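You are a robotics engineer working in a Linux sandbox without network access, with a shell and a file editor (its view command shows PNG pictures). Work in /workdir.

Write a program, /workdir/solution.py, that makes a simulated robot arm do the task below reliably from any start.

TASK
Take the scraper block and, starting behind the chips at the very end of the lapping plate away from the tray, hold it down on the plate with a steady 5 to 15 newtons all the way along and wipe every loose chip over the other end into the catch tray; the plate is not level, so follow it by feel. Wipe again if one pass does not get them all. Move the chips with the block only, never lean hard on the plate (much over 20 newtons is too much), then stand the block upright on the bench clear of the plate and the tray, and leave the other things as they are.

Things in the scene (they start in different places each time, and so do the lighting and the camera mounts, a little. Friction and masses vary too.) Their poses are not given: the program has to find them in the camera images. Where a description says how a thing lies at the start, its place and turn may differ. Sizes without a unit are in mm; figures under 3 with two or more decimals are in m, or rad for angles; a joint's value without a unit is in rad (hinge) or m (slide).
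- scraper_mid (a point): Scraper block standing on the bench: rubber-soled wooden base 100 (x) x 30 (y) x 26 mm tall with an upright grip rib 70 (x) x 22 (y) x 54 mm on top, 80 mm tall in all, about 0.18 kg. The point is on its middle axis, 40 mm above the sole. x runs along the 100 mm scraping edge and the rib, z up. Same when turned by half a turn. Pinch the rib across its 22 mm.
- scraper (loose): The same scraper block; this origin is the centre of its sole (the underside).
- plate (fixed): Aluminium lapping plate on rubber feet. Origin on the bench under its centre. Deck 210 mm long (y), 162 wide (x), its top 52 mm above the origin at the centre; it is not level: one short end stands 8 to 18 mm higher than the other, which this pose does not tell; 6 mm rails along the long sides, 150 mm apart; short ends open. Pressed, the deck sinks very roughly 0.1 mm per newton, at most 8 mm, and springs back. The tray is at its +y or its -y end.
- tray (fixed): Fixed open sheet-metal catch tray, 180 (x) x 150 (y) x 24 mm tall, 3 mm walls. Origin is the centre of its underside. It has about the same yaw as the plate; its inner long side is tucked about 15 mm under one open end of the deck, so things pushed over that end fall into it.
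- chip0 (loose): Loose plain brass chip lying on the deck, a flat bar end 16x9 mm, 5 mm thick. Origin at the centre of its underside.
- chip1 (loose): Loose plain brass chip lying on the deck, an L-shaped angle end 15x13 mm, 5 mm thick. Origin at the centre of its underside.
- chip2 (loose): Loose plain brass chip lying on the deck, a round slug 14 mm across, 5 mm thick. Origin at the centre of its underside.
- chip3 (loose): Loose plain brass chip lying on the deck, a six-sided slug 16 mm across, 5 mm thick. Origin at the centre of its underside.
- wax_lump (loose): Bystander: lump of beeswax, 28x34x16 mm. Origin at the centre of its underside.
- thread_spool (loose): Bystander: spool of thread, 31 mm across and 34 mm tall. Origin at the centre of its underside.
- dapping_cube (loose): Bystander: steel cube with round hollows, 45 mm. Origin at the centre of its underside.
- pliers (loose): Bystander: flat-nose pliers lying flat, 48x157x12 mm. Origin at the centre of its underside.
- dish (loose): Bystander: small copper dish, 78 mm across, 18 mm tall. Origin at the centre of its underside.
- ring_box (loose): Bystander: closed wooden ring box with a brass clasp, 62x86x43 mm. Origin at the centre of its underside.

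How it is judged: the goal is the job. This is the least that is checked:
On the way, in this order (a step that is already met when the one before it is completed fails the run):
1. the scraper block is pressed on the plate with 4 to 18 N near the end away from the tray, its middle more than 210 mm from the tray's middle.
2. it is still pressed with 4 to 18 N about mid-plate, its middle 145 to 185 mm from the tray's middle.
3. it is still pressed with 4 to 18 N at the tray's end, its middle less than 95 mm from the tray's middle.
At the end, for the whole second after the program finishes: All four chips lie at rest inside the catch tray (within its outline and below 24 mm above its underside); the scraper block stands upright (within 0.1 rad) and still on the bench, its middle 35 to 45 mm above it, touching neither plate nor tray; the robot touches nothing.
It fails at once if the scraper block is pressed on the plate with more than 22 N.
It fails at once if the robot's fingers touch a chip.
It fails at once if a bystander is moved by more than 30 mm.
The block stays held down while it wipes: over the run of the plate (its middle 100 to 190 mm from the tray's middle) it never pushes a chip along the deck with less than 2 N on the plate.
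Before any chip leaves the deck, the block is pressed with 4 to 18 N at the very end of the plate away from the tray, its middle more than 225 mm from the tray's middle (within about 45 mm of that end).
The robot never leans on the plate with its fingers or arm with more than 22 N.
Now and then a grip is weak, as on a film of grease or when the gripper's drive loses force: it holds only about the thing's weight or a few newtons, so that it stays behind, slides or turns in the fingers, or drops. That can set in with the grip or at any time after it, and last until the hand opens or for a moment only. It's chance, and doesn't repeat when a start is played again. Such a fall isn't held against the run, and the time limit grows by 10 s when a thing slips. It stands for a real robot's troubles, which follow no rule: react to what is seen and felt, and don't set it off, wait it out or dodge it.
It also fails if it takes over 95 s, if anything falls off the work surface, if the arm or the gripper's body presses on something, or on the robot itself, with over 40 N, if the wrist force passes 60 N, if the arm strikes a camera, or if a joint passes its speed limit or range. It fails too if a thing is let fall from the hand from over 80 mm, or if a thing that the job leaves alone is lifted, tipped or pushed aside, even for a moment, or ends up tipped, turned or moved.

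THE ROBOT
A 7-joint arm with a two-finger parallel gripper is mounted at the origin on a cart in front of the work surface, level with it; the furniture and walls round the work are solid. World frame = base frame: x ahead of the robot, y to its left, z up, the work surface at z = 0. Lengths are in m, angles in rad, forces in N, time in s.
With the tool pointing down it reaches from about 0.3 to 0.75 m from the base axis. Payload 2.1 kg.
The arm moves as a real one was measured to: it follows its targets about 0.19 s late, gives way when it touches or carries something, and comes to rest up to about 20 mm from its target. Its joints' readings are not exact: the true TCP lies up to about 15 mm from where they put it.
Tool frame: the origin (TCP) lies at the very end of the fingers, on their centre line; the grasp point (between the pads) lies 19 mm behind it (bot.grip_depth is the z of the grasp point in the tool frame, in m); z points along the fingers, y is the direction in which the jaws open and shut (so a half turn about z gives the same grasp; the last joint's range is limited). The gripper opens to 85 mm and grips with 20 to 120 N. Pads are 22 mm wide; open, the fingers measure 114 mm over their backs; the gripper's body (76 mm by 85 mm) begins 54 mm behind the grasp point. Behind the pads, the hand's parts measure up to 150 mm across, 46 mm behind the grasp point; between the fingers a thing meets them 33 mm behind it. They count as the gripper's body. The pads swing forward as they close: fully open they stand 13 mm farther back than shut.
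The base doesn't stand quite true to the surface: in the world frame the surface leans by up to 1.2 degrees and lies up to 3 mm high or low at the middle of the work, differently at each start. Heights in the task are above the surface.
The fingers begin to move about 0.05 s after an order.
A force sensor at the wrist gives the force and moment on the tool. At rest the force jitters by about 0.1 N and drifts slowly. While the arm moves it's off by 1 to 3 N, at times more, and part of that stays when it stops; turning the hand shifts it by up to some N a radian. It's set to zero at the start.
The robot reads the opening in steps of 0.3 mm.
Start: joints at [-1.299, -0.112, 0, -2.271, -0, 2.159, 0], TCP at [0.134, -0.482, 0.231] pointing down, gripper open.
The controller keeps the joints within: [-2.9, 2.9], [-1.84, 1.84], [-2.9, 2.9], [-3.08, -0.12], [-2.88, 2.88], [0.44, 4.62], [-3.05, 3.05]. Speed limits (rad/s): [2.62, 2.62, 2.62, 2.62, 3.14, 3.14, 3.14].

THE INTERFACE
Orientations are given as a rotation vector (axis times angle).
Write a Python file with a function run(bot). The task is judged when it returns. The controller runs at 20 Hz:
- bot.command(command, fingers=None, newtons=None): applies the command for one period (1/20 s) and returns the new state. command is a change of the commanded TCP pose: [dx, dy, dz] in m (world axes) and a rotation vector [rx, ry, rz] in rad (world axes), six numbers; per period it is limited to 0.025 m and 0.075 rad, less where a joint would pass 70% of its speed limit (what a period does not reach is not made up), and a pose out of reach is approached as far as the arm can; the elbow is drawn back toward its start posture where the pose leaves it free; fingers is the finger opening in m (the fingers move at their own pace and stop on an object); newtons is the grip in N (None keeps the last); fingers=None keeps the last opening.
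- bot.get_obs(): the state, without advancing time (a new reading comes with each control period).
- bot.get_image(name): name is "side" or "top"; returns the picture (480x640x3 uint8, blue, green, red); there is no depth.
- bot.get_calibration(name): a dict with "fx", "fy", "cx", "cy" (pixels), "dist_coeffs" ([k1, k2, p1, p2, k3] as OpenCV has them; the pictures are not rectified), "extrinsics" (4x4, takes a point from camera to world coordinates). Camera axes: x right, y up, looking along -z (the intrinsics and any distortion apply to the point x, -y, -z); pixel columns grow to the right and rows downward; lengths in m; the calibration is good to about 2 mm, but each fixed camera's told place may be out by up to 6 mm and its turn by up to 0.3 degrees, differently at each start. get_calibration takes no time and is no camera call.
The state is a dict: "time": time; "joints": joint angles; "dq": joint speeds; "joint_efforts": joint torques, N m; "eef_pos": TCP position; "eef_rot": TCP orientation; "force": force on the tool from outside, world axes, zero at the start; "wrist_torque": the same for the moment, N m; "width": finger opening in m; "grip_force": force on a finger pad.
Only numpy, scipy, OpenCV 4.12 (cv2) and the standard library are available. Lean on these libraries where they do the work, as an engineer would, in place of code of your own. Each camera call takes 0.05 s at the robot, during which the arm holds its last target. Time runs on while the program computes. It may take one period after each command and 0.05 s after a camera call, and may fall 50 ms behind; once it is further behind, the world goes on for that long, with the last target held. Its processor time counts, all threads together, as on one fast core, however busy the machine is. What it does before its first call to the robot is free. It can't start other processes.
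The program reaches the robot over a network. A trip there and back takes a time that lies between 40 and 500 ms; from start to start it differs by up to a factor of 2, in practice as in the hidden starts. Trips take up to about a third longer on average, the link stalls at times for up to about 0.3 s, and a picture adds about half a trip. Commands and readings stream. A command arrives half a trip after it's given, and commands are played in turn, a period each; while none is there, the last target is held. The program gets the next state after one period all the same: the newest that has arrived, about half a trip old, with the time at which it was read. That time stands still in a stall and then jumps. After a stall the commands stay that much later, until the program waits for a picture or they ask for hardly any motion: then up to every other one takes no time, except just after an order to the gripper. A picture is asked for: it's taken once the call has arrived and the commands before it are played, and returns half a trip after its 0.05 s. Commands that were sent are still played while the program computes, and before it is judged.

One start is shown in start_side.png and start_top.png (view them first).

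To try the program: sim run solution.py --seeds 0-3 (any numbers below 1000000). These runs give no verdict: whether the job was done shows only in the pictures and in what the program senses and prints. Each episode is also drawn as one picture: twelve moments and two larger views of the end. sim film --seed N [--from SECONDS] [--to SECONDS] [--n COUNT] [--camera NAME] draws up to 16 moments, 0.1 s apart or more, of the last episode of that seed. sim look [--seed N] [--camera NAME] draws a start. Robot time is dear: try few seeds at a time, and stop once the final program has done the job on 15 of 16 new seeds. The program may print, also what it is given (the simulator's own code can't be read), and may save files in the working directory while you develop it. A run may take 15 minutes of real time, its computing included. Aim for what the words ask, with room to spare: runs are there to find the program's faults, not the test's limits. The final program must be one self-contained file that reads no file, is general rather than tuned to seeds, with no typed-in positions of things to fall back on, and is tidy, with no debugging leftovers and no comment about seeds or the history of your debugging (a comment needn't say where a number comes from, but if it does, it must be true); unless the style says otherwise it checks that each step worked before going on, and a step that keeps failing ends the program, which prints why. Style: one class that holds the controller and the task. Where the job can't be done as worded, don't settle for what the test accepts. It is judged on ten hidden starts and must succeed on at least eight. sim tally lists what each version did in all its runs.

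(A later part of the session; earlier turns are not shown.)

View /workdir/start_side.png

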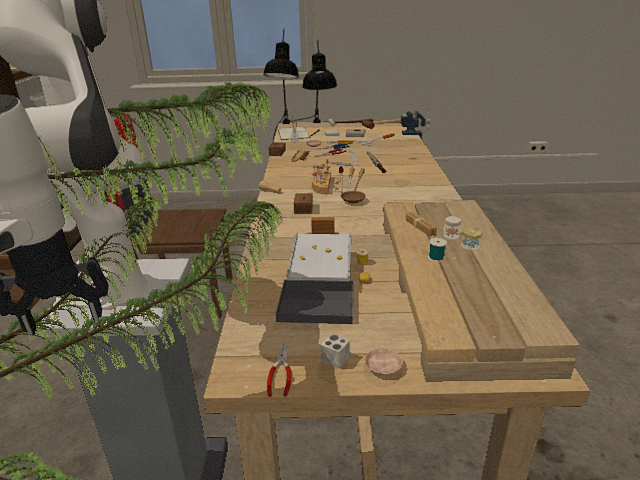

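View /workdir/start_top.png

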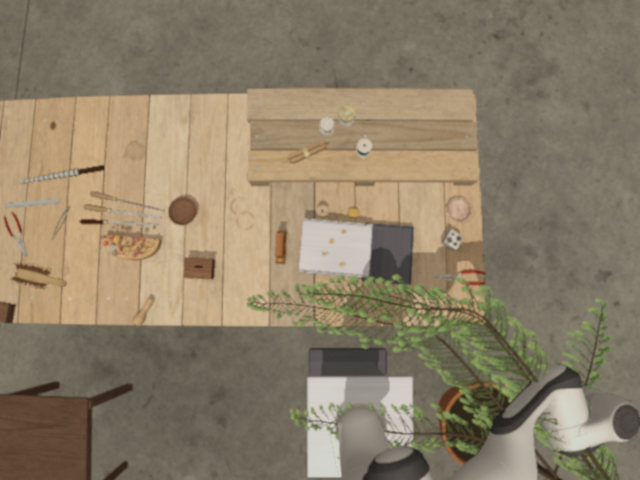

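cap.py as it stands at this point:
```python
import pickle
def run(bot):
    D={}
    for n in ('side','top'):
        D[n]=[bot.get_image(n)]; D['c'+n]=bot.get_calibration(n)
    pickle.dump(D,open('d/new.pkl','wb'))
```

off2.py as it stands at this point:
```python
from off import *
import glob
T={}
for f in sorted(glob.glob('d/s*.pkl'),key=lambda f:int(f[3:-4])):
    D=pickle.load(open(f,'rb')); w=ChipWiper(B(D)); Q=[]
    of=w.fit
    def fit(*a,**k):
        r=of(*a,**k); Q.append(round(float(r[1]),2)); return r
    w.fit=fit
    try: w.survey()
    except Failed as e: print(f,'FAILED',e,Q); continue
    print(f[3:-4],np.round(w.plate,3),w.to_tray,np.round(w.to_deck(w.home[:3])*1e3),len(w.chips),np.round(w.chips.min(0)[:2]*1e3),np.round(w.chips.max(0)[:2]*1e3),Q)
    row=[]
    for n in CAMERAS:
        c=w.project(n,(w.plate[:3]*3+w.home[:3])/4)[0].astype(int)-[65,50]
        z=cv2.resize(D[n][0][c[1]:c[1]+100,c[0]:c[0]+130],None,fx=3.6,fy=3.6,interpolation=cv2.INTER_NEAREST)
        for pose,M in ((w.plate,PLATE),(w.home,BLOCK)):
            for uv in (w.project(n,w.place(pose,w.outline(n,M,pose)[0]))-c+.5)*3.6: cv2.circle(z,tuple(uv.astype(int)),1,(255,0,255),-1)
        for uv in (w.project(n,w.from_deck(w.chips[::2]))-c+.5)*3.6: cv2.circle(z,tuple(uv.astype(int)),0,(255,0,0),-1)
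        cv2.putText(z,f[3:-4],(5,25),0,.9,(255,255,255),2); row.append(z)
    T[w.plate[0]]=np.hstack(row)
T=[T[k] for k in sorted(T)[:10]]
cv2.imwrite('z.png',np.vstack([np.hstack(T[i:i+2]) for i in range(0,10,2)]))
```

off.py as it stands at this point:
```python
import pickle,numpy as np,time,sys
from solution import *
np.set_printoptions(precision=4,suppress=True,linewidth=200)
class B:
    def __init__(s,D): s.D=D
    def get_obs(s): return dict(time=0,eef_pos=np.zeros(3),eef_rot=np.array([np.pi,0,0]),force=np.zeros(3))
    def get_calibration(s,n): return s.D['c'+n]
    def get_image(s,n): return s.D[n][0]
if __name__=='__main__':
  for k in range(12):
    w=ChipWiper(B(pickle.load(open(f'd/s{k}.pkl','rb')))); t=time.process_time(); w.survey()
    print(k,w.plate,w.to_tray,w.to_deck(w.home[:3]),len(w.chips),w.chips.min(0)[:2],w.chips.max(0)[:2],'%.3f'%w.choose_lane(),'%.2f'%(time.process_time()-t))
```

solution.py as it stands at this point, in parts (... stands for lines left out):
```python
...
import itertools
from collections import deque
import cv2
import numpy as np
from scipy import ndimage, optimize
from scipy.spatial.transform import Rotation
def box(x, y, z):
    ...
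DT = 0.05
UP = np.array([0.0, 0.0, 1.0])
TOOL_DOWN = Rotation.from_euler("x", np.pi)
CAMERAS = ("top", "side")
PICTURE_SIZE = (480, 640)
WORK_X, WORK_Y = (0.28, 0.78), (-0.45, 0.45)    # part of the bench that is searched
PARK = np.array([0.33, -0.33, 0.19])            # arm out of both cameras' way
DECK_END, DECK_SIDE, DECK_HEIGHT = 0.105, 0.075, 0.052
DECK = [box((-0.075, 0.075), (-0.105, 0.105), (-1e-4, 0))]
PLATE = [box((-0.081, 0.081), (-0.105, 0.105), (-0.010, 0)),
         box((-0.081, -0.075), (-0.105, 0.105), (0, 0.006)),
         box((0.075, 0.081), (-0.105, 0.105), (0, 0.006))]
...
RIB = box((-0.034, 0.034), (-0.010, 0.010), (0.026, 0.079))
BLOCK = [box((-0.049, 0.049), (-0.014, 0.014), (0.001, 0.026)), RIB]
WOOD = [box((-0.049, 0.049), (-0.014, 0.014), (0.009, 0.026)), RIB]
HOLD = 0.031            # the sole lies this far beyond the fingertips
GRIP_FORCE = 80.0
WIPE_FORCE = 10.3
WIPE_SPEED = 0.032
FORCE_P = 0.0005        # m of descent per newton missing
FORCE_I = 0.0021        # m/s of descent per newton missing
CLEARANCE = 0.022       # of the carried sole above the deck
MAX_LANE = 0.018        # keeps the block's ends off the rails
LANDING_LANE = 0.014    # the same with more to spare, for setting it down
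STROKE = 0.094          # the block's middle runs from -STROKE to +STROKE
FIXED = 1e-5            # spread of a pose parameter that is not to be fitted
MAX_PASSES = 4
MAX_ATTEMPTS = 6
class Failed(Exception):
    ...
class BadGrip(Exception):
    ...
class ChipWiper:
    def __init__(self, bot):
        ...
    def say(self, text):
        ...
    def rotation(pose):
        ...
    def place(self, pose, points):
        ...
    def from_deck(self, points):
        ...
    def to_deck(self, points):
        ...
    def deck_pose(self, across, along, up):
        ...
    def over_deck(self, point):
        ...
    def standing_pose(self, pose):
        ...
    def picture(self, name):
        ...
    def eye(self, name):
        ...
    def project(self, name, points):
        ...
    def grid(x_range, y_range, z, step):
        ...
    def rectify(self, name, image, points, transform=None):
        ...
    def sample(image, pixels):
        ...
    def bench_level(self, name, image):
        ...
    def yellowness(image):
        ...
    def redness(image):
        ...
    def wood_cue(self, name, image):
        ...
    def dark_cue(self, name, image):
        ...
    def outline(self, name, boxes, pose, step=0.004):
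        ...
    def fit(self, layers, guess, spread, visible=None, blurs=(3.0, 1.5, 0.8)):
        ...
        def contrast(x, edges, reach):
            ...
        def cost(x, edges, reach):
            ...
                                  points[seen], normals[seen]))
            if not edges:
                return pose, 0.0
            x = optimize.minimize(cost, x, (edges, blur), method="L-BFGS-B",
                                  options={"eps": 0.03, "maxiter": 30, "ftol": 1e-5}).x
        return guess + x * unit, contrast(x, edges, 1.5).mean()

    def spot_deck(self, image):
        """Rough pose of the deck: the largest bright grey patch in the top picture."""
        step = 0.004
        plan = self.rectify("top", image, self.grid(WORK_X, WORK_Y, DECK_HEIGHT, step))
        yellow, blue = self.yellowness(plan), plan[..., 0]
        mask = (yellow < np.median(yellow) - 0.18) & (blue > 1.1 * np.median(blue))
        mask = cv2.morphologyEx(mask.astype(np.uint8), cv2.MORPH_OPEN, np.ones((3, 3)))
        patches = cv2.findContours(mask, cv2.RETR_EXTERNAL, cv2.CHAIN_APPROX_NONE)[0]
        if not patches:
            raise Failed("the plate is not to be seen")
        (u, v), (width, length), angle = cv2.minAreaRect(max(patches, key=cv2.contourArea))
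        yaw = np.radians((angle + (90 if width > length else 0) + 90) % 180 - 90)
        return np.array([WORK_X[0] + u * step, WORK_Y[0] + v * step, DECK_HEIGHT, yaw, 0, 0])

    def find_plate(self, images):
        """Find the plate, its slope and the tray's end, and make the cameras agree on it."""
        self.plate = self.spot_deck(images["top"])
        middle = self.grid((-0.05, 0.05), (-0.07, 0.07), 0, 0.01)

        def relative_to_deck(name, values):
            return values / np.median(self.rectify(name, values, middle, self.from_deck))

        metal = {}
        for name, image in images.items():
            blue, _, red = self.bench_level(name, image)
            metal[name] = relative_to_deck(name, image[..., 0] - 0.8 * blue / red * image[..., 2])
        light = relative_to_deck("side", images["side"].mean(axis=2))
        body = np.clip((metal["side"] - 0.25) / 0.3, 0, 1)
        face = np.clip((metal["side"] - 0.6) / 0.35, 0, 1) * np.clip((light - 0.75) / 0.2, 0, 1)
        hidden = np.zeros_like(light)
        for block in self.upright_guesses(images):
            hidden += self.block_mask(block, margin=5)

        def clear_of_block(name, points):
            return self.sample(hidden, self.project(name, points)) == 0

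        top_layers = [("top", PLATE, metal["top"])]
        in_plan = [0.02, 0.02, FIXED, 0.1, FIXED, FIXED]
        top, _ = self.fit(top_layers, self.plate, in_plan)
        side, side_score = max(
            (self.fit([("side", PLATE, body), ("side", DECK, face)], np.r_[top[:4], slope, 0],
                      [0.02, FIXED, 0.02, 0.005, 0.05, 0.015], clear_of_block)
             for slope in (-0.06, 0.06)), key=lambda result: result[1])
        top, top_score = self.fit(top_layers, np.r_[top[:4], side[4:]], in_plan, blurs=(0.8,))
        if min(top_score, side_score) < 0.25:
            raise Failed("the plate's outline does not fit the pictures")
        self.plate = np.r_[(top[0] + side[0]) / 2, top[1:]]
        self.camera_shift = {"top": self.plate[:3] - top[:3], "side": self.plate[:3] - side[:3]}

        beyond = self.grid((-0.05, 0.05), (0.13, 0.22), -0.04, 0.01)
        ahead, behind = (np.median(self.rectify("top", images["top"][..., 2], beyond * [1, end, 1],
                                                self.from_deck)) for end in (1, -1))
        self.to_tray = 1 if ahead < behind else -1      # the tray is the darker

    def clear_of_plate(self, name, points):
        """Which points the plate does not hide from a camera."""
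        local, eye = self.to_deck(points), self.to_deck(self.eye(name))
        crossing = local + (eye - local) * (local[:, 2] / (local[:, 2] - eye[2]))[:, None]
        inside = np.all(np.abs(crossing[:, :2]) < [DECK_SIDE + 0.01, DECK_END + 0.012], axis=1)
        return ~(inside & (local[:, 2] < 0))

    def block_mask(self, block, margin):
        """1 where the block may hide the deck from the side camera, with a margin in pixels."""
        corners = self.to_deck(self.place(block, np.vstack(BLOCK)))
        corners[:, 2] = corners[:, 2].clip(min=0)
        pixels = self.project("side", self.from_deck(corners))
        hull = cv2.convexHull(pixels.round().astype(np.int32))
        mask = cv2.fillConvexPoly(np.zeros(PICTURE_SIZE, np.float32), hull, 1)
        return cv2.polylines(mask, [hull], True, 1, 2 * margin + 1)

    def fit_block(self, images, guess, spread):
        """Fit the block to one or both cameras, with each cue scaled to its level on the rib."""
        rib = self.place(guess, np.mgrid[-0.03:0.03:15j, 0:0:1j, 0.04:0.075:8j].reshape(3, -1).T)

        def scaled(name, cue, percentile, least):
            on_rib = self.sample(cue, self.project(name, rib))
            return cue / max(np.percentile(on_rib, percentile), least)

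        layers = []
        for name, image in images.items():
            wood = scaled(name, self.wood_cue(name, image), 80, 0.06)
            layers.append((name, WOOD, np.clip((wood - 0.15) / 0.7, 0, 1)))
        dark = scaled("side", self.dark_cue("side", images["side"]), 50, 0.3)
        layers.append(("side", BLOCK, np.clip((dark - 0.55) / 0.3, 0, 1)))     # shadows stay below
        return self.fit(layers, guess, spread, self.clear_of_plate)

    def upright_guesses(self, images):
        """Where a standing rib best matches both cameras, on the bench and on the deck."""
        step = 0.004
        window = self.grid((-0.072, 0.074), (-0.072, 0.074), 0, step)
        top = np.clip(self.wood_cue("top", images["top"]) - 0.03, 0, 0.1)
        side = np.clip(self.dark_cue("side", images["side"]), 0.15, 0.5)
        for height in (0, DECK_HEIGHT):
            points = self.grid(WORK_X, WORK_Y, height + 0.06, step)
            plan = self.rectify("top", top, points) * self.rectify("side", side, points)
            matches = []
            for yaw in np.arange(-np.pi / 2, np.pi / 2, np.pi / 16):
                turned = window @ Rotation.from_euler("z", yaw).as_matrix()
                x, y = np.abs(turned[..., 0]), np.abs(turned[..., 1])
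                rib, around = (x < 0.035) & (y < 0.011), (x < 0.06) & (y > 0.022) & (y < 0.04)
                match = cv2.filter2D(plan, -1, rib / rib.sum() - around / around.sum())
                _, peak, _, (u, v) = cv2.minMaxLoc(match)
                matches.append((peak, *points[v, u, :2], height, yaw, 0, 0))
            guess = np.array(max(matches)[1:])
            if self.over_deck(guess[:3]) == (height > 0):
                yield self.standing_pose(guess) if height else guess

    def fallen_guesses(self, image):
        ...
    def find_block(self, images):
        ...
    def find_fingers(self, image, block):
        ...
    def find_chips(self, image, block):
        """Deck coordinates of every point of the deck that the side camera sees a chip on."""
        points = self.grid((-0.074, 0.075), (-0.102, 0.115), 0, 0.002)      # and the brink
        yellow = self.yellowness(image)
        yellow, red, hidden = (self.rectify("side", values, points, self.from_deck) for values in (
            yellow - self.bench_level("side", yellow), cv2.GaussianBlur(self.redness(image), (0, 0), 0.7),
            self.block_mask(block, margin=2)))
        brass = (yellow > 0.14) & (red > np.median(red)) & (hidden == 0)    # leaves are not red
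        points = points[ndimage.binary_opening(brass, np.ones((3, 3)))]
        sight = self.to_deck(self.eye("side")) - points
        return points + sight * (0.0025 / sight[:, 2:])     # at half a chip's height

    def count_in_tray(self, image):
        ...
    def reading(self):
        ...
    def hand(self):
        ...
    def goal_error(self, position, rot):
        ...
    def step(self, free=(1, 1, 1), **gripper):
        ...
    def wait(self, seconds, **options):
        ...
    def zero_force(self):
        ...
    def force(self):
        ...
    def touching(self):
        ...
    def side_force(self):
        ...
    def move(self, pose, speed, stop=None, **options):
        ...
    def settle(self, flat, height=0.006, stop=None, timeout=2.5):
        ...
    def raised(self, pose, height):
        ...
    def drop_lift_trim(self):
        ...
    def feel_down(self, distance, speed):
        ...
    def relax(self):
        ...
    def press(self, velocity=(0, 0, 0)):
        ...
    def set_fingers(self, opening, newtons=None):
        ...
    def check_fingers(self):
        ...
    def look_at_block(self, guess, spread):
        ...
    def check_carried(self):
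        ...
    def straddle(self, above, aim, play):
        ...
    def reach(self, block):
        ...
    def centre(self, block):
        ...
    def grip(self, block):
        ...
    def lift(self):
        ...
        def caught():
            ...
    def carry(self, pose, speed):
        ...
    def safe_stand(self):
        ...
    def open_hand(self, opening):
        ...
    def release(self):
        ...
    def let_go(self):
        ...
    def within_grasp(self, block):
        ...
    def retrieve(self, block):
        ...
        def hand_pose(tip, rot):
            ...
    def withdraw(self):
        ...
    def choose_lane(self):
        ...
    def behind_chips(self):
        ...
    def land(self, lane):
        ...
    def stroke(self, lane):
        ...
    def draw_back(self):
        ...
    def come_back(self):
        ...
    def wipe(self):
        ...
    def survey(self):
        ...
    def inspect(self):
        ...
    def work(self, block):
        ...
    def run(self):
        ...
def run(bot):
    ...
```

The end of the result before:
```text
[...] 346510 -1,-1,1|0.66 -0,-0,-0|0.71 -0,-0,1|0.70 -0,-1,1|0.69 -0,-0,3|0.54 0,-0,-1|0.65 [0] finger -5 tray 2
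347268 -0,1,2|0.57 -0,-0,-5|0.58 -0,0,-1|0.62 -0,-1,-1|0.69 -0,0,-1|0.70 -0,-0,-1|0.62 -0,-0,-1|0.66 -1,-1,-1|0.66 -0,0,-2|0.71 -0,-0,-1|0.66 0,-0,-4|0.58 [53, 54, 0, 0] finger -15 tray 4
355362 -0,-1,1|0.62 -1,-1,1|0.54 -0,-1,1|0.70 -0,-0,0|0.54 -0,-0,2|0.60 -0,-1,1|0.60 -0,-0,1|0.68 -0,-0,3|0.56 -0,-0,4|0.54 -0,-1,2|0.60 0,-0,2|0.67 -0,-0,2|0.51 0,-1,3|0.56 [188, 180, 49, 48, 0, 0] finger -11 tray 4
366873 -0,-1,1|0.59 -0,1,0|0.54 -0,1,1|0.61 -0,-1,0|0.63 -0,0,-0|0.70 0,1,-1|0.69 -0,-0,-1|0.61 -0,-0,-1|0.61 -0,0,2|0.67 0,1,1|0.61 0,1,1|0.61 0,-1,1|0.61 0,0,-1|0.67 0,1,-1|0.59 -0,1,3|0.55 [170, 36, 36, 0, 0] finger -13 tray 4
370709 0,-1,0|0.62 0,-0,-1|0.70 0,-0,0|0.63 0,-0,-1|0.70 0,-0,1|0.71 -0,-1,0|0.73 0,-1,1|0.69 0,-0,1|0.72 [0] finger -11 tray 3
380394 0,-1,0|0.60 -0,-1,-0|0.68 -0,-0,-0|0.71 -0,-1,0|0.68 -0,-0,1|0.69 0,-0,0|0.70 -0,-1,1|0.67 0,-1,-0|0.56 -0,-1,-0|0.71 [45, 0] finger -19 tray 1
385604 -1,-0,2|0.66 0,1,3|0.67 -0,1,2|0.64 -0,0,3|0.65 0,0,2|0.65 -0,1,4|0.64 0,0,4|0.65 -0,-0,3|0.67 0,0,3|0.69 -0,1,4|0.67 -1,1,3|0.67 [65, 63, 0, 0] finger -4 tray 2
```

```bash
cd /workdir; python3 - <<'E'
s=open('solution.py').read()
def between(a,b,new):
    global s
    i=s.index(a); j=s.index(b,i); s=s[:i]+new+s[j:]
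between('        def scaled(name','        return self.fit(layers, guess, spread, self.clear','''        def scaled(name, cue, percentile, least):
            on_rib = self.sample(cue, self.project(name, rib))
            return cue / max(np.percentile(on_rib, percentile), least)

        wood = {name: np.clip((scaled(name, self.wood_cue(name, image), 80, 0.06) - 0.15) / 0.7, 0, 1)
                for name, image in images.items()}
        dark = scaled("side", self.dark_cue("side", images["side"]), 50, 0.3)
        dark = np.clip((dark - 0.55) / 0.3, 0, 1)       # shadows stay below this
        layers = [(name, WOOD, wood[name]) for name in images]
        layers.append(("side", BLOCK, np.maximum(dark, wood["side"])))
''')
open('solution.py','w').write(s)
E
cat > v3.py <<'E'
from off import *
R=[]
for k in (316,307):
    D=pickle.load(open(f'd/s{k}.pkl','rb')); w=ChipWiper(B(D)); of=w.fit; K=[]
    def fit(layers,g,sp,vis=None,**kw):
        r=of(layers,g,sp,vis,**kw); K.append((layers,r,vis)); print(k,r); return r
    w.fit=fit; w.find_plate({n:D[n][0].astype(np.float32) for n in CAMERAS}); w.camera_shift['side']*=0
    layers,(p,q),vis=K[2]; n='side'; c=w.project(n,w.plate[:3])[0].astype(int)-[55,35]; row=[]
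    for a,M in ((D[n][0],PLATE),(cv2.cvtColor((layers[0][2]*255).astype(np.uint8),8),PLATE),(cv2.cvtColor((layers[1][2]*255).astype(np.uint8),8),DECK)):
        z=cv2.resize(a[c[1]:c[1]+80,c[0]:c[0]+110],None,fx=6,fy=6,interpolation=cv2.INTER_NEAREST)
        P=w.place(p,w.outline(n,M,p)[0]); P=P[vis(n,P)]
        for uv in (w.project(n,P)-c+.5)*6: cv2.circle(z,tuple(uv.astype(int)),1,(255,0,255),-1)
        row.append(z)
    R.append(np.hstack(row))
cv2.imwrite('z.png',np.vstack(R))
E
python3 v3.py
```

View /workdir/z.png

```text
316 (array([ 0.5653,  0.1612,  0.052 ,  0.0106, -0.    , -0.    ]), np.float32(0.38665903))
316 (array([ 0.5674,  0.1612,  0.0681,  0.0066, -0.1157, -0.0198]), np.float32(0.5589439))
316 (array([ 0.5675,  0.1612,  0.0681,  0.0051, -0.115 , -0.0201]), np.float32(0.5627754))
316 (array([ 0.5652,  0.1621,  0.052 , -0.0022, -0.115 , -0.0201]), np.float32(0.3812438))
307 (array([ 0.5647,  0.0652,  0.052 ,  0.2368, -0.    , -0.    ]), np.float32(0.553478))
307 (array([ 0.561 ,  0.0652,  0.0447,  0.2414,  0.0698, -0.0056]), np.float32(0.5027855))
307 (array([ 0.5611,  0.0652,  0.0447,  0.2412,  0.0704, -0.0053]), np.float32(0.5034945))
307 (array([ 0.5648,  0.0647,  0.052 ,  0.2424,  0.0704, -0.0053]), np.float32(0.5525712))
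```

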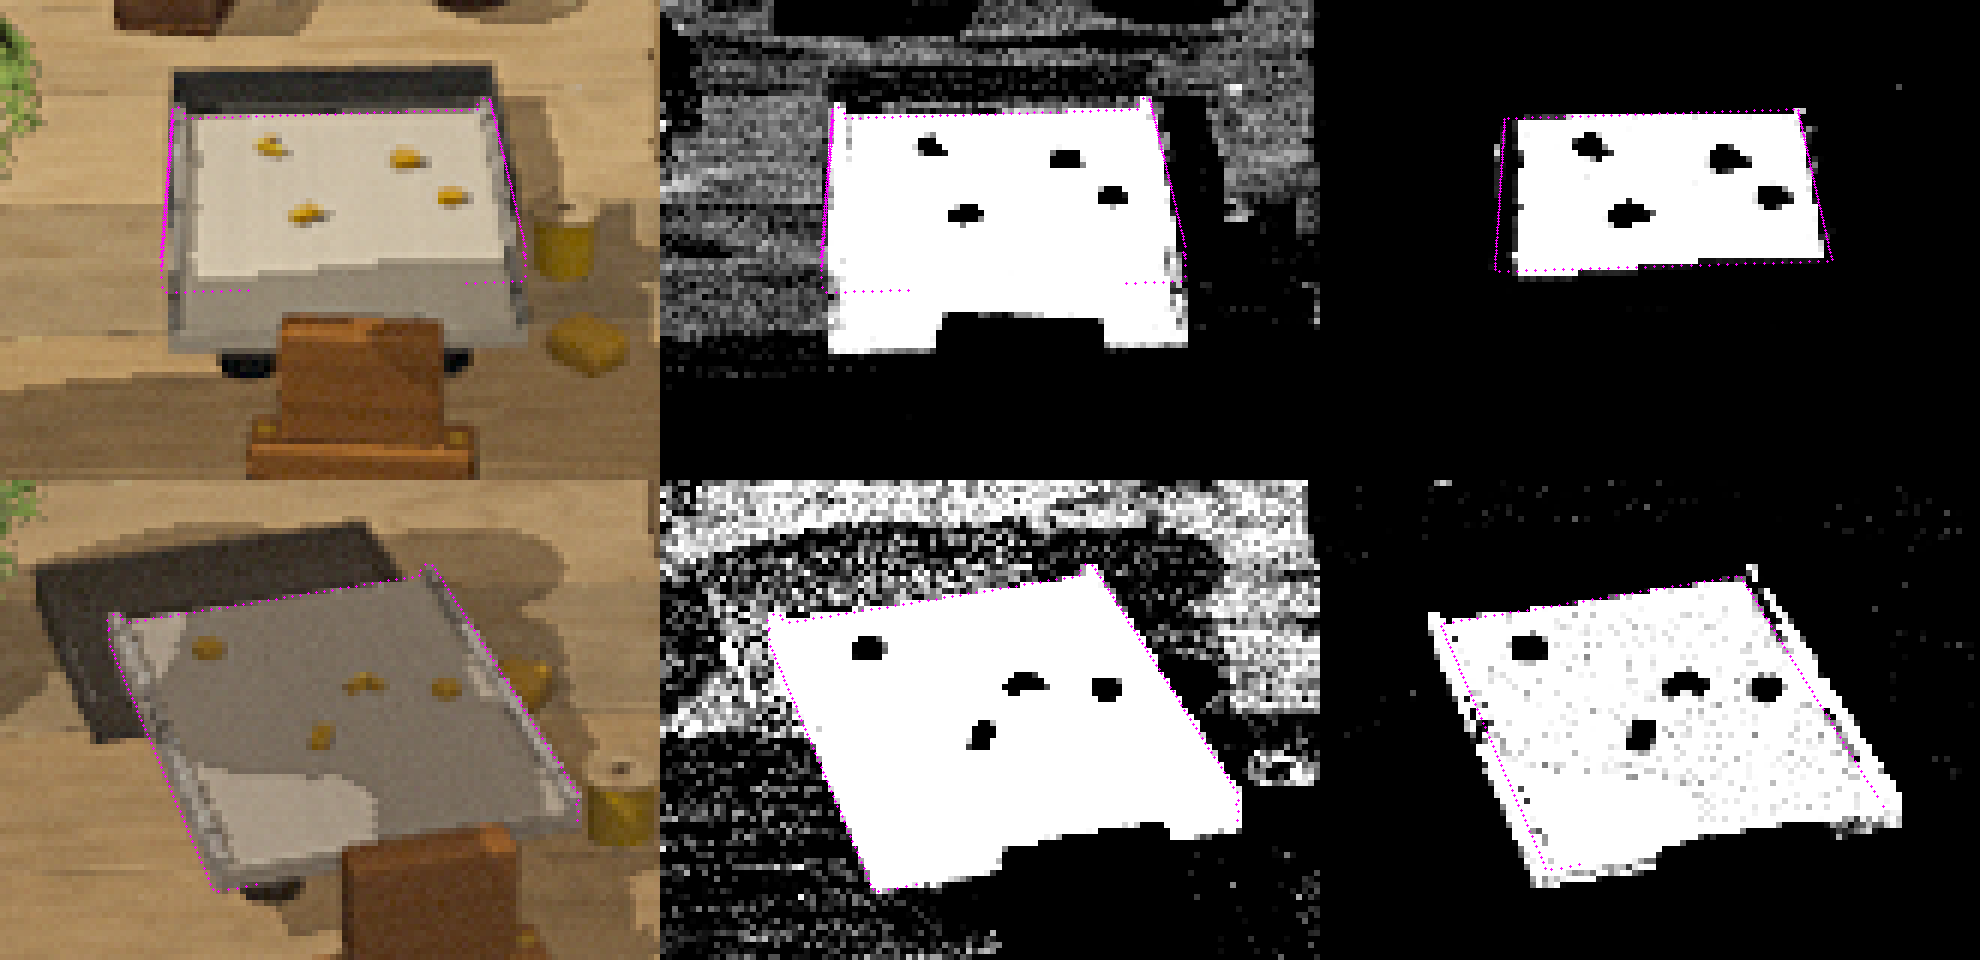

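```bash
cd /workdir; python3 - <<'E'
s=open('solution.py').read()
def rep(a,b):
    global s
    assert s.count(a)==1,a
    s=s.replace(a,b)
def between(a,b,new):
    global s
    i=s.index(a); j=s.index(b,i); s=s[:i]+new+s[j:]
between('    def spot_deck','        if min(top_score','''    def match_rectangle(self, plan_at, height, half_size, gap):
        """Rough pose of the rectangle on which a plan view is high, and low a `gap` around it."""
        step, band = 0.004, 0.018
        points = self.grid(WORK_X, WORK_Y, height, step)
        plan = plan_at(points)
        reach = step * np.ceil((np.hypot(*half_size) + gap + band) / step)
        window = self.grid((-reach, reach + step / 2), (-reach, reach + step / 2), 0, step)
        matches = []
        for yaw in np.arange(-np.pi / 2, np.pi / 2, np.pi / 32):
            turned = window @ Rotation.from_euler("z", yaw).as_matrix()
            outside = (np.abs(turned[..., :2]) - half_size).max(axis=2)
            core, ring = outside < 0, (outside > gap) & (outside < gap + band)
            match = cv2.filter2D(plan, -1, core / core.sum() - ring / ring.sum(),
                                 borderType=cv2.BORDER_CONSTANT)
            _, peak, _, (u, v) = cv2.minMaxLoc(match)
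            matches.append((peak, *points[v, u], yaw, 0, 0))
        return np.array(max(matches)[1:])

    def find_plate(self, images):
        """Find the plate, its slope and the tray's end, and make the cameras agree on it."""
        metal = {}      # about 0 on the bench in light and shade, high on bright grey
        for name, image in images.items():
            blue, _, red = self.bench_level(name, image)
            metal[name] = np.clip(image[..., 0] - 0.9 * blue / red * image[..., 2], 0, None)
        self.plate = self.match_rectangle(lambda points: self.rectify("top", metal["top"], points),
                                          DECK_HEIGHT, (0.081, DECK_END), 0.002)
        deck = self.grid((-0.06, 0.06), (-0.08, 0.08), 0, 0.005)

        def relative_to_deck(name, values):
            return values / np.percentile(self.rectify(name, values, deck, self.from_deck), 70)

        top_metal, side_metal = (relative_to_deck(name, metal[name]) for name in CAMERAS)
        light = relative_to_deck("side", images["side"].mean(axis=2))
        body = ("side", PLATE, np.clip((side_metal - 0.2) / 0.3, 0, 1))
        face = ("side", DECK, np.clip((side_metal - 0.55) / 0.35, 0, 1)
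                * np.clip((light - 0.75) / 0.2, 0, 1))
        hidden = np.zeros(PICTURE_SIZE)
        for block in self.upright_guesses(images):
            hidden += self.cover(self.place(block, RIB), margin=4)

        def clear_of_block(name, points):
            return self.sample(hidden, self.project(name, points)) == 0

        # The top camera places the plate; the side camera gives its tilt. A shadow's
        # edge looks like the edge of the deck's face, so that only polishes the fit.
        top_layers = [("top", PLATE, top_metal)]
        in_plan = [0.02, 0.02, FIXED, 0.1, FIXED, FIXED]
        in_view = [0.02, FIXED, 0.02, 0.005, 0.05, 0.015]
        top, _ = self.fit(top_layers, self.plate, in_plan)
        side, side_score = max((self.fit([body], np.r_[top[:4], slope, 0], in_view, clear_of_block)
                                for slope in (-0.06, 0.06)), key=lambda result: result[1])
        side, _ = self.fit([body, face], np.r_[side[:3], top[3], side[4], 0], in_view,
                           clear_of_block, blurs=(1.0, 0.8))
        top, top_score = self.fit(top_layers, np.r_[top[:4], side[4:]], in_plan, blurs=(0.8,))
''')
between('    def block_mask','        corners[:, 2] =','''    def cover(self, corners, margin):
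        """1 where a body may hide the deck from the side camera, with a margin in pixels."""
        corners = self.to_deck(corners)
''')
rep("self.block_mask(block, margin=2)","self.cover(self.place(block, np.vstack(BLOCK)), margin=2)")
between('        step = 0.004\n        window = self.grid((-0.072','            if self.over_deck(guess[:3]) == (height > 0)','''        top = np.clip(self.wood_cue("top", images["top"]) - 0.03, 0, 0.1)
        side = np.clip(self.dark_cue("side", images["side"]), 0.15, 0.5)

        def plan_at(points):
            return self.rectify("top", top, points) * self.rectify("side", side, points)

        for height in (0, DECK_HEIGHT):
            guess = self.match_rectangle(plan_at, height + 0.06, (0.035, 0.011), 0.013)
            guess[2] = height
''')
open('solution.py','w').write(s)
E
for s in $(seq 400 429); do sim run cap.py --seeds $s >/dev/null; mv d/new.pkl d/s$s.pkl; done
OMP_NUM_THREADS=1 python3 off2.py
```

```text
0 [ 0.552  0.073  0.052 -0.292  0.086  0.002] 1 [   5. -165.  -40.] 195 [-51. -30.] [41. 60.] [0.52, 0.58, 0.58, 0.66, 0.52, 0.76]
1 [0.534 0.099 0.052 0.267 0.061 0.008] -1 [  -1. -164.  -61.] 200 [-57. -74.] [55. 22.] [0.52, 0.69, 0.69, 0.7, 0.53, 0.81]
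2 [ 0.531  0.087  0.052 -0.246  0.087 -0.014] -1 [   1. -159.  -64.] 214 [-55. -30.] [53. 30.] [0.47, 0.67, 0.67, 0.67, 0.47, 0.78]
3 [ 0.52   0.074  0.052  0.063  0.095 -0.007] 1 [  -6. -168.  -42.] 179 [-48. -28.] [54. 30.] [0.47, 0.65, 0.65, 0.54, 0.47, 0.73]
4 [ 0.529  0.095  0.052 -0.258  0.068 -0.006] 1 [   2. -164.  -41.] 178 [-47. -32.] [57. 44.] [0.47, 0.65, 0.65, 0.7, 0.47, 0.73]
5 [ 0.566  0.126  0.052 -0.134  0.059 -0.007] 1 [   7. -165.  -47.] 215 [-51. -38.] [48. 38.] [0.53, 0.61, 0.61, 0.65, 0.54, 0.68]
6 [ 0.54   0.094  0.052 -0.068  0.083  0.003] -1 [   2. -163.  -66.] 169 [-54. -36.] [48. 12.] [0.49, 0.73, 0.73, 0.7, 0.49, 0.75]
7 [ 0.545  0.139  0.052 -0.16   0.067 -0.014] -1 [   3. -159.  -60.] 193 [-53. -45.] [52. 32.] [0.5, 0.6, 0.6, 0.65, 0.5, 0.77]
8 [0.532 0.146 0.052 0.171 0.076 0.003] 1 [  -0. -168.  -40.] 171 [-48. -20.] [53. 20.] [0.55, 0.73, 0.73, 0.7, 0.55, 0.73]
9 [0.586 0.164 0.052 0.16  0.069 0.016] -1 [   4. -164.  -64.] 186 [-47. -64.] [57.  2.] [0.5, 0.62, 0.61, 0.62, 0.5, 0.76]
10 [ 0.562  0.08   0.052 -0.215  0.073  0.008] 1 [   6. -164.  -41.] 164 [-51.   2.] [49. 42.] [0.54, 0.6, 0.6, 0.67, 0.54, 0.75]
11 [ 0.517  0.103  0.052 -0.28   0.044  0.006] 1 [   1. -167.  -44.] 196 [-61.  -4.] [47. 32.] [0.53, 0.63, 0.63, 0.58, 0.53, 0.68]
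203 [ 0.452  0.094  0.052 -0.152  0.047 -0.013] -1 [   4. -163.  -61.] 199 [-59. -70.] [ 23. -10.] [0.44, 0.65, 0.65, 0.64, 0.44, 0.79]
300 [ 0.506 -0.003  0.052 -0.136  0.163 -0.041] 1 [  -4. -172.  -33.] 183 [-57. -41.] [37. 31.] [0.44, 0.58, 0.58, 0.47, 0.46, 0.75]
301 [0.534 0.068 0.052 0.25  0.077 0.03 ] 1 [   4. -166.  -40.] 181 [-49. -28.] [49. 22.] [0.55, 0.59, 0.59, 0.59, 0.55, 0.75]
302 [ 0.557  0.119  0.052  0.041  0.047 -0.005] -1 [  -2. -164.  -60.] 212 [-54. -18.] [56. 38.] [0.5, 0.67, 0.59, 0.69, 0.5, 0.78]
303 [ 0.516 -0.001  0.052 -0.141  0.072 -0.008] 1 [  -2. -167.  -40.] 179 [-47. -27.] [50. 14.] [0.43, 0.67, 0.67, 0.72, 0.43, 0.73]
304 [0.486 0.158 0.052 0.091 0.059 0.009] -1 [   7. -160.  -60.] 200 [-54. -24.] [52. 18.] [0.41, 0.69, 0.68, 0.65, 0.41, 0.67]
305 [ 0.597  0.158  0.052  0.029  0.06  -0.005] 1 [   3. -165.  -48.] 197 [-60. -32.] [51. 26.] [0.48, 0.64, 0.65, 0.68, 0.48, 0.72]
306 [0.547 0.143 0.052 0.217 0.104 0.001] 1 [   0. -169.  -39.] 174 [-55. -28.] [59. 28.] [0.52, 0.63, 0.63, 0.66, 0.52, 0.74]
307 [ 0.563  0.065  0.052  0.243  0.076 -0.001] 1 [  -6. -166.  -43.] 203 [-49. -32.] [61. 76.] [0.67, 0.71, 0.71, 0.52, 0.67, 0.75]
308 [ 0.546  0.108  0.052  0.001  0.045 -0.013] -1 [  -6. -164.  -61.] 191 [-50. -40.] [ 54. -14.] [0.52, 0.69, 0.69, 0.67, 0.53, 0.76]
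309 [0.541 0.047 0.052 0.068 0.067 0.005] -1 [   1. -163.  -61.] 189 [-58. -26.] [53. 34.] [0.49, 0.78, 0.78, 0.77, 0.5, 0.78]
310 [0.549 0.032 0.052 0.108 0.041 0.007] 1 [  -6. -166.  -43.] 183 [-54. -38.] [55. -4.] [0.57, 0.61, 0.61, 0.57, 0.57, 0.78]
311 [0.51  0.166 0.052 0.132 0.196 0.004] 1 [  -5. -171.  -31.] 152 [-54. -35.] [49.  7.] [0.46, 0.58, 0.59, 0.48, 0.45, 0.73]
312 [ 0.543  0.089  0.052 -0.288  0.045  0.004] -1 [  -4. -160.  -63.] 213 [-53.  -8.] [49. 34.] [0.47, 0.71, 0.71, 0.7, 0.47, 0.79]
313 [ 0.58  -0.     0.052 -0.045  0.145 -0.016] 1 [  -1. -169.  -36.] 169 [-48. -19.] [56. 29.] [0.51, 0.71, 0.71, 0.57, 0.5, 0.77]
314 [ 0.528  0.158  0.052  0.042  0.043 -0.012] 1 [   1. -165.  -47.] 200 [-42. -20.] [56. 50.] [0.48, 0.64, 0.64, 0.6, 0.48, 0.75]
315 [0.564 0.245 0.052 0.136 0.088 0.017] -1 [   2. -161.  -68.] 190 [-45. -58.] [45.  0.] [0.43, 0.61, 0.61, 0.68, 0.42, 0.59]
316 [ 0.567  0.161  0.052  0.013  0.039 -0.01 ] 1 [   3. -163.  -45.] 220 [-38. -10.] [60. 73.] [0.43, 0.7, 0.7, 0.59, 0.43, 0.76]
317 [0.578 0.156 0.052 0.184 0.031 0.021] 1 [   4. -165.  -46.] 194 [-55. -12.] [39. 58.] [0.51, 0.59, 0.59, 0.58, 0.5, 0.66]
318 [ 0.567  0.051  0.052 -0.238  0.058 -0.026] -1 [  -1. -164.  -61.] 186 [-53. -24.] [53. 26.] [0.52, 0.7, 0.7, 0.69, 0.55, 0.68]
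319 [ 0.569  0.03   0.052 -0.133  0.061  0.009] -1 [  -2. -163.  -62.] 184 [-59. -18.] [54. 40.] [0.48, 0.77, 0.77, 0.79, 0.49, 0.78]
320 [0.581 0.121 0.052 0.084 0.059 0.007] 1 [   3. -166.  -44.] 175 [-48.   4.] [53. 66.] [0.53, 0.67, 0.67, 0.71, 0.53, 0.75]
321 [ 0.581  0.146  0.052  0.129  0.071 -0.003] -1 [   3. -162.  -63.] 193 [-45. -64.] [53.  6.] [0.52, 0.74, 0.74, 0.73, 0.52, 0.75]
322 [ 0.529  0.096  0.052 -0.15   0.046 -0.012] -1 [  -6. -161.  -63.] 196 [-53. -16.] [60. 38.] [0.42, 0.66, 0.66, 0.71, 0.42, 0.78]
323 [0.534 0.116 0.052 0.147 0.034 0.022] 1 [  -1. -165.  -45.] 160 [-58. -36.] [55. 22.] [0.51, 0.6, 0.6, 0.68, 0.51, 0.75]
324 [ 0.567 -0.003  0.052 -0.116  0.08  -0.009] 1 [   6. -166.  -42.] 194 [-54. -36.] [52. 12.] [0.54, 0.74, 0.74, 0.71, 0.54, 0.69]
325 [ 0.534  0.089  0.052  0.084  0.042 -0.014] -1 [  -5. -163.  -59.] 195 [-50. -42.] [59. 40.] [0.49, 0.69, 0.69, 0.67, 0.51, 0.75]
326 [ 0.535  0.182  0.052  0.254  0.068 -0.011] -1 [  -1. -162.  -60.] 196 [-57. -24.] [53. 28.] [0.47, 0.76, 0.76, 0.76, 0.48, 0.64]
327 [ 0.542  0.072  0.052 -0.214  0.068  0.008] -1 [  -5. -164.  -66.] 178 [-51. -42.] [49. 38.] [0.54, 0.71, 0.71, 0.66, 0.53, 0.79]
328 [0.537 0.122 0.052 0.103 0.088 0.01 ] 1 [  -0. -166.  -40.] 186 [-50. -40.] [55. 38.] [0.53, 0.72, 0.72, 0.7, 0.53, 0.74]
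329 [0.513 0.193 0.052 0.291 0.048 0.01 ] -1 [   5. -166.  -62.] 204 [-57. -18.] [57. 36.] [0.49, 0.7, 0.7, 0.69, 0.49, 0.58]
330 [ 0.52   0.171  0.052 -0.129  0.079  0.003] 1 [  -3. -167.  -41.] 175 [-49. -14.] [52. 52.] [0.49, 0.71, 0.71, 0.7, 0.5, 0.75]
331 [ 0.566  0.152  0.052 -0.121  0.093 -0.007] -1 [  -2. -162.  -65.] 195 [-49. -16.] [58. 24.] [0.54, 0.7, 0.7, 0.65, 0.54, 0.78]
332 [0.564 0.089 0.052 0.091 0.041 0.012] 1 [   4. -164.  -45.] 192 [-24. -28.] [61. 54.] [0.52, 0.67, 0.67, 0.66, 0.52, 0.74]
333 [0.574 0.195 0.052 0.178 0.096 0.003] -1 [  -0. -163.  -65.] 199 [-53. -42.] [57. 32.] [0.46, 0.72, 0.72, 0.73, 0.46, 0.64]
334 [ 0.54   0.098  0.052 -0.106  0.046 -0.017] -1 [  -2. -164.  -62.] 217 [-49. -42.] [56. 18.] [0.49, 0.72, 0.72, 0.66, 0.49, 0.72]
335 [ 0.531  0.091  0.052 -0.071  0.074 -0.009] -1 [  -3. -160.  -66.] 187 [-47. -36.] [48. 30.] [0.44, 0.71, 0.71, 0.62, 0.44, 0.74]
336 [ 0.56   0.088  0.052 -0.27   0.053 -0.012] -1 [  -1. -163.  -61.] 136 [-51. -28.] [51. 32.] [0.46, 0.64, 0.64, 0.68, 0.46, 0.77]
337 [0.52  0.058 0.052 0.257 0.045 0.017] -1 [   4. -166.  -64.] 195 [-59. -20.] [43. 38.] [0.45, 0.72, 0.72, 0.72, 0.45, 0.72]
338 [0.536 0.174 0.052 0.061 0.087 0.008] 1 [   3. -167.  -40.] 180 [-56. -22.] [57. 36.] [0.46, 0.65, 0.65, 0.68, 0.46, 0.73]
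339 [0.541 0.259 0.052 0.21  0.028 0.014] -1 [  -0. -162.  -60.] 181 [-55. -31.] [51. 26.] [0.44, 0.67, 0.67, 0.7, 0.44, 0.6]
400 [ 0.529  0.147  0.052 -0.069  0.072 -0.007] 1 [  -0. -166.  -40.] 207 [-60. -28.] [56. 48.] [0.48, 0.72, 0.72, 0.67, 0.48, 0.77]
401 [0.558 0.022 0.052 0.22  0.157 0.016] 1 [  -2. -168.  -35.] 170 [-59. -41.] [35. 39.] [0.51, 0.57, 0.57, 0.5, 0.52, 0.77]
402 [ 0.566  0.194  0.052 -0.116  0.066 -0.009] -1 [  -7. -161.  -65.] 203 [-55. -48.] [52. 20.] [0.47, 0.71, 0.7, 0.65, 0.48, 0.78]
403 [0.569 0.203 0.052 0.232 0.07  0.029] 1 [  -2. -165.  -42.] 221 [-59. -42.] [47. 56.] [0.5, 0.6, 0.6, 0.64, 0.49, 0.77]
404 [ 0.53   0.103  0.052  0.034  0.062 -0.015] -1 [  -2. -159.  -62.] 192 [-60.  -6.] [58. 38.] [0.5, 0.74, 0.74, 0.73, 0.5, 0.82]
405 [ 0.542  0.135  0.052  0.229  0.059 -0.006] 1 [  -5. -165.  -42.] 207 [-27.   2.] [61. 60.] [0.54, 0.59, 0.59, 0.6, 0.54, 0.75]
406 [ 0.523  0.064  0.052 -0.009  0.094  0.009] 1 [  -2. -167.  -39.] 194 [-54. -32.] [56. 40.] [0.43, 0.71, 0.71, 0.72, 0.43, 0.72]
407 [ 0.51   0.137  0.052 -0.01   0.028 -0.014] -1 [  -6. -164.  -59.] 194 [-52.  -6.] [58. 36.] [0.46, 0.71, 0.71, 0.71, 0.46, 0.65]
408 [ 0.541  0.069  0.052 -0.286  0.072 -0.004] -1 [   0. -163.  -62.] 168 [-49. -42.] [57. 36.] [0.5, 0.69, 0.69, 0.66, 0.51, 0.77]
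409 [ 0.512  0.103  0.052  0.226  0.046 -0.013] -1 [  -5. -162.  -59.] 110 [-55. -26.] [53.  8.] [0.4, 0.7, 0.7, 0.69, 0.4, 0.72]
410 [ 0.576  0.238  0.052 -0.036  0.074 -0.007] -1 [   1. -165.  -63.] 204 [-56. -34.] [56. 14.] [0.47, 0.63, 0.63, 0.67, 0.49, 0.72]
411 [0.516 0.145 0.052 0.154 0.08  0.001] 1 [  -2. -166.  -39.] 191 [-60. -40.] [47. 32.] [0.55, 0.72, 0.72, 0.63, 0.55, 0.75]
412 [ 0.553  0.03   0.052 -0.236  0.086  0.002] -1 [   5. -161.  -63.] 178 [-57.  -2.] [57. 36.] [0.5, 0.77, 0.77, 0.75, 0.51, 0.76]
413 [ 0.532  0.095  0.052 -0.257  0.096 -0.003] 1 [  -4. -165.  -39.] 185 [-59. -38.] [55. 38.] [0.48, 0.58, 0.58, 0.57, 0.48, 0.74]
414 [ 0.542  0.064  0.052  0.002  0.046 -0.007] 1 [  -2. -168.  -43.] 184 [-56. -42.] [54. -6.] [0.53, 0.71, 0.71, 0.74, 0.54, 0.7]
415 [ 0.553  0.012  0.052  0.035  0.133 -0.008] 1 [   1. -170.  -36.] 164 [-54. -21.] [58.  9.] [0.49, 0.72, 0.72, 0.59, 0.51, 0.74]
416 [0.517 0.096 0.052 0.042 0.041 0.006] -1 [   0. -162.  -59.] 201 [-58. -40.] [52. 30.] [0.45, 0.69, 0.69, 0.72, 0.45, 0.75]
417 [ 0.565  0.103  0.052 -0.057  0.058  0.004] 1 [  -3. -166.  -41.] 170 [-58. -20.] [48. 22.] [0.51, 0.79, 0.79, 0.75, 0.51, 0.75]
418 [ 0.511  0.161  0.052 -0.129  0.077 -0.021] -1 [   2. -163.  -65.] 174 [-47. -30.] [56.  4.] [0.46, 0.71, 0.71, 0.75, 0.46, 0.73]
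419 [ 0.565  0.127  0.052 -0.206  0.076 -0.022] 1 [   2. -165.  -42.] 205 [-55. -38.] [53. 38.] [0.49, 0.63, 0.63, 0.67, 0.49, 0.76]
420 [ 0.541  0.21   0.052 -0.056  0.05  -0.   ] 1 [  -5. -166.  -43.] 193 [-60. -40.] [48. 28.] [0.5, 0.68, 0.68, 0.7, 0.5, 0.75]
421 [0.522 0.078 0.052 0.198 0.05  0.004] 1 [   2. -163.  -46.] 187 [-55. -16.] [59. 26.] [0.51, 0.58, 0.58, 0.61, 0.51, 0.76]
422 [ 0.527  0.018  0.052 -0.144  0.036 -0.003] 1 [   3. -163.  -45.] 179 [-43. -26.] [52. 72.] [0.49, 0.62, 0.61, 0.57, 0.49, 0.76]
423 [0.55  0.109 0.052 0.011 0.072 0.01 ] -1 [  -2. -162.  -63.] 212 [-52. -44.] [46. 36.] [0.51, 0.66, 0.56, 0.68, 0.52, 0.68]
424 [0.559 0.086 0.052 0.176 0.079 0.019] 1 [   1. -169.  -41.] 207 [-55. -32.] [51. 30.] [0.53, 0.61, 0.61, 0.64, 0.52, 0.77]
425 [ 0.524  0.081  0.052  0.135  0.096 -0.016] -1 [  -2. -161.  -65.] 186 [-50. -42.] [59. 39.] [0.46, 0.73, 0.73, 0.71, 0.46, 0.77]
426 [ 0.543  0.073  0.052 -0.083  0.051 -0.   ] -1 [   3. -164.  -62.] 162 [-55. -18.] [52. 28.] [0.5, 0.75, 0.75, 0.72, 0.5, 0.69]
427 [0.545 0.149 0.052 0.095 0.061 0.014] 1 [  -4. -165.  -44.] 198 [-46. -38.] [59. 36.] [0.54, 0.64, 0.64, 0.6, 0.54, 0.77]
428 [ 0.542  0.11   0.052 -0.111  0.074 -0.027] -1 [  -1. -163.  -64.] 202 [-49. -46.] [50. 36.] [0.57, 0.74, 0.74, 0.65, 0.58, 0.78]
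429 [0.541 0.07  0.052 0.233 0.053 0.008] -1 [  -3. -164.  -62.] 194 [-53. -32.] [61. 16.] [0.48, 0.76, 0.76, 0.73, 0.48, 0.73]
```

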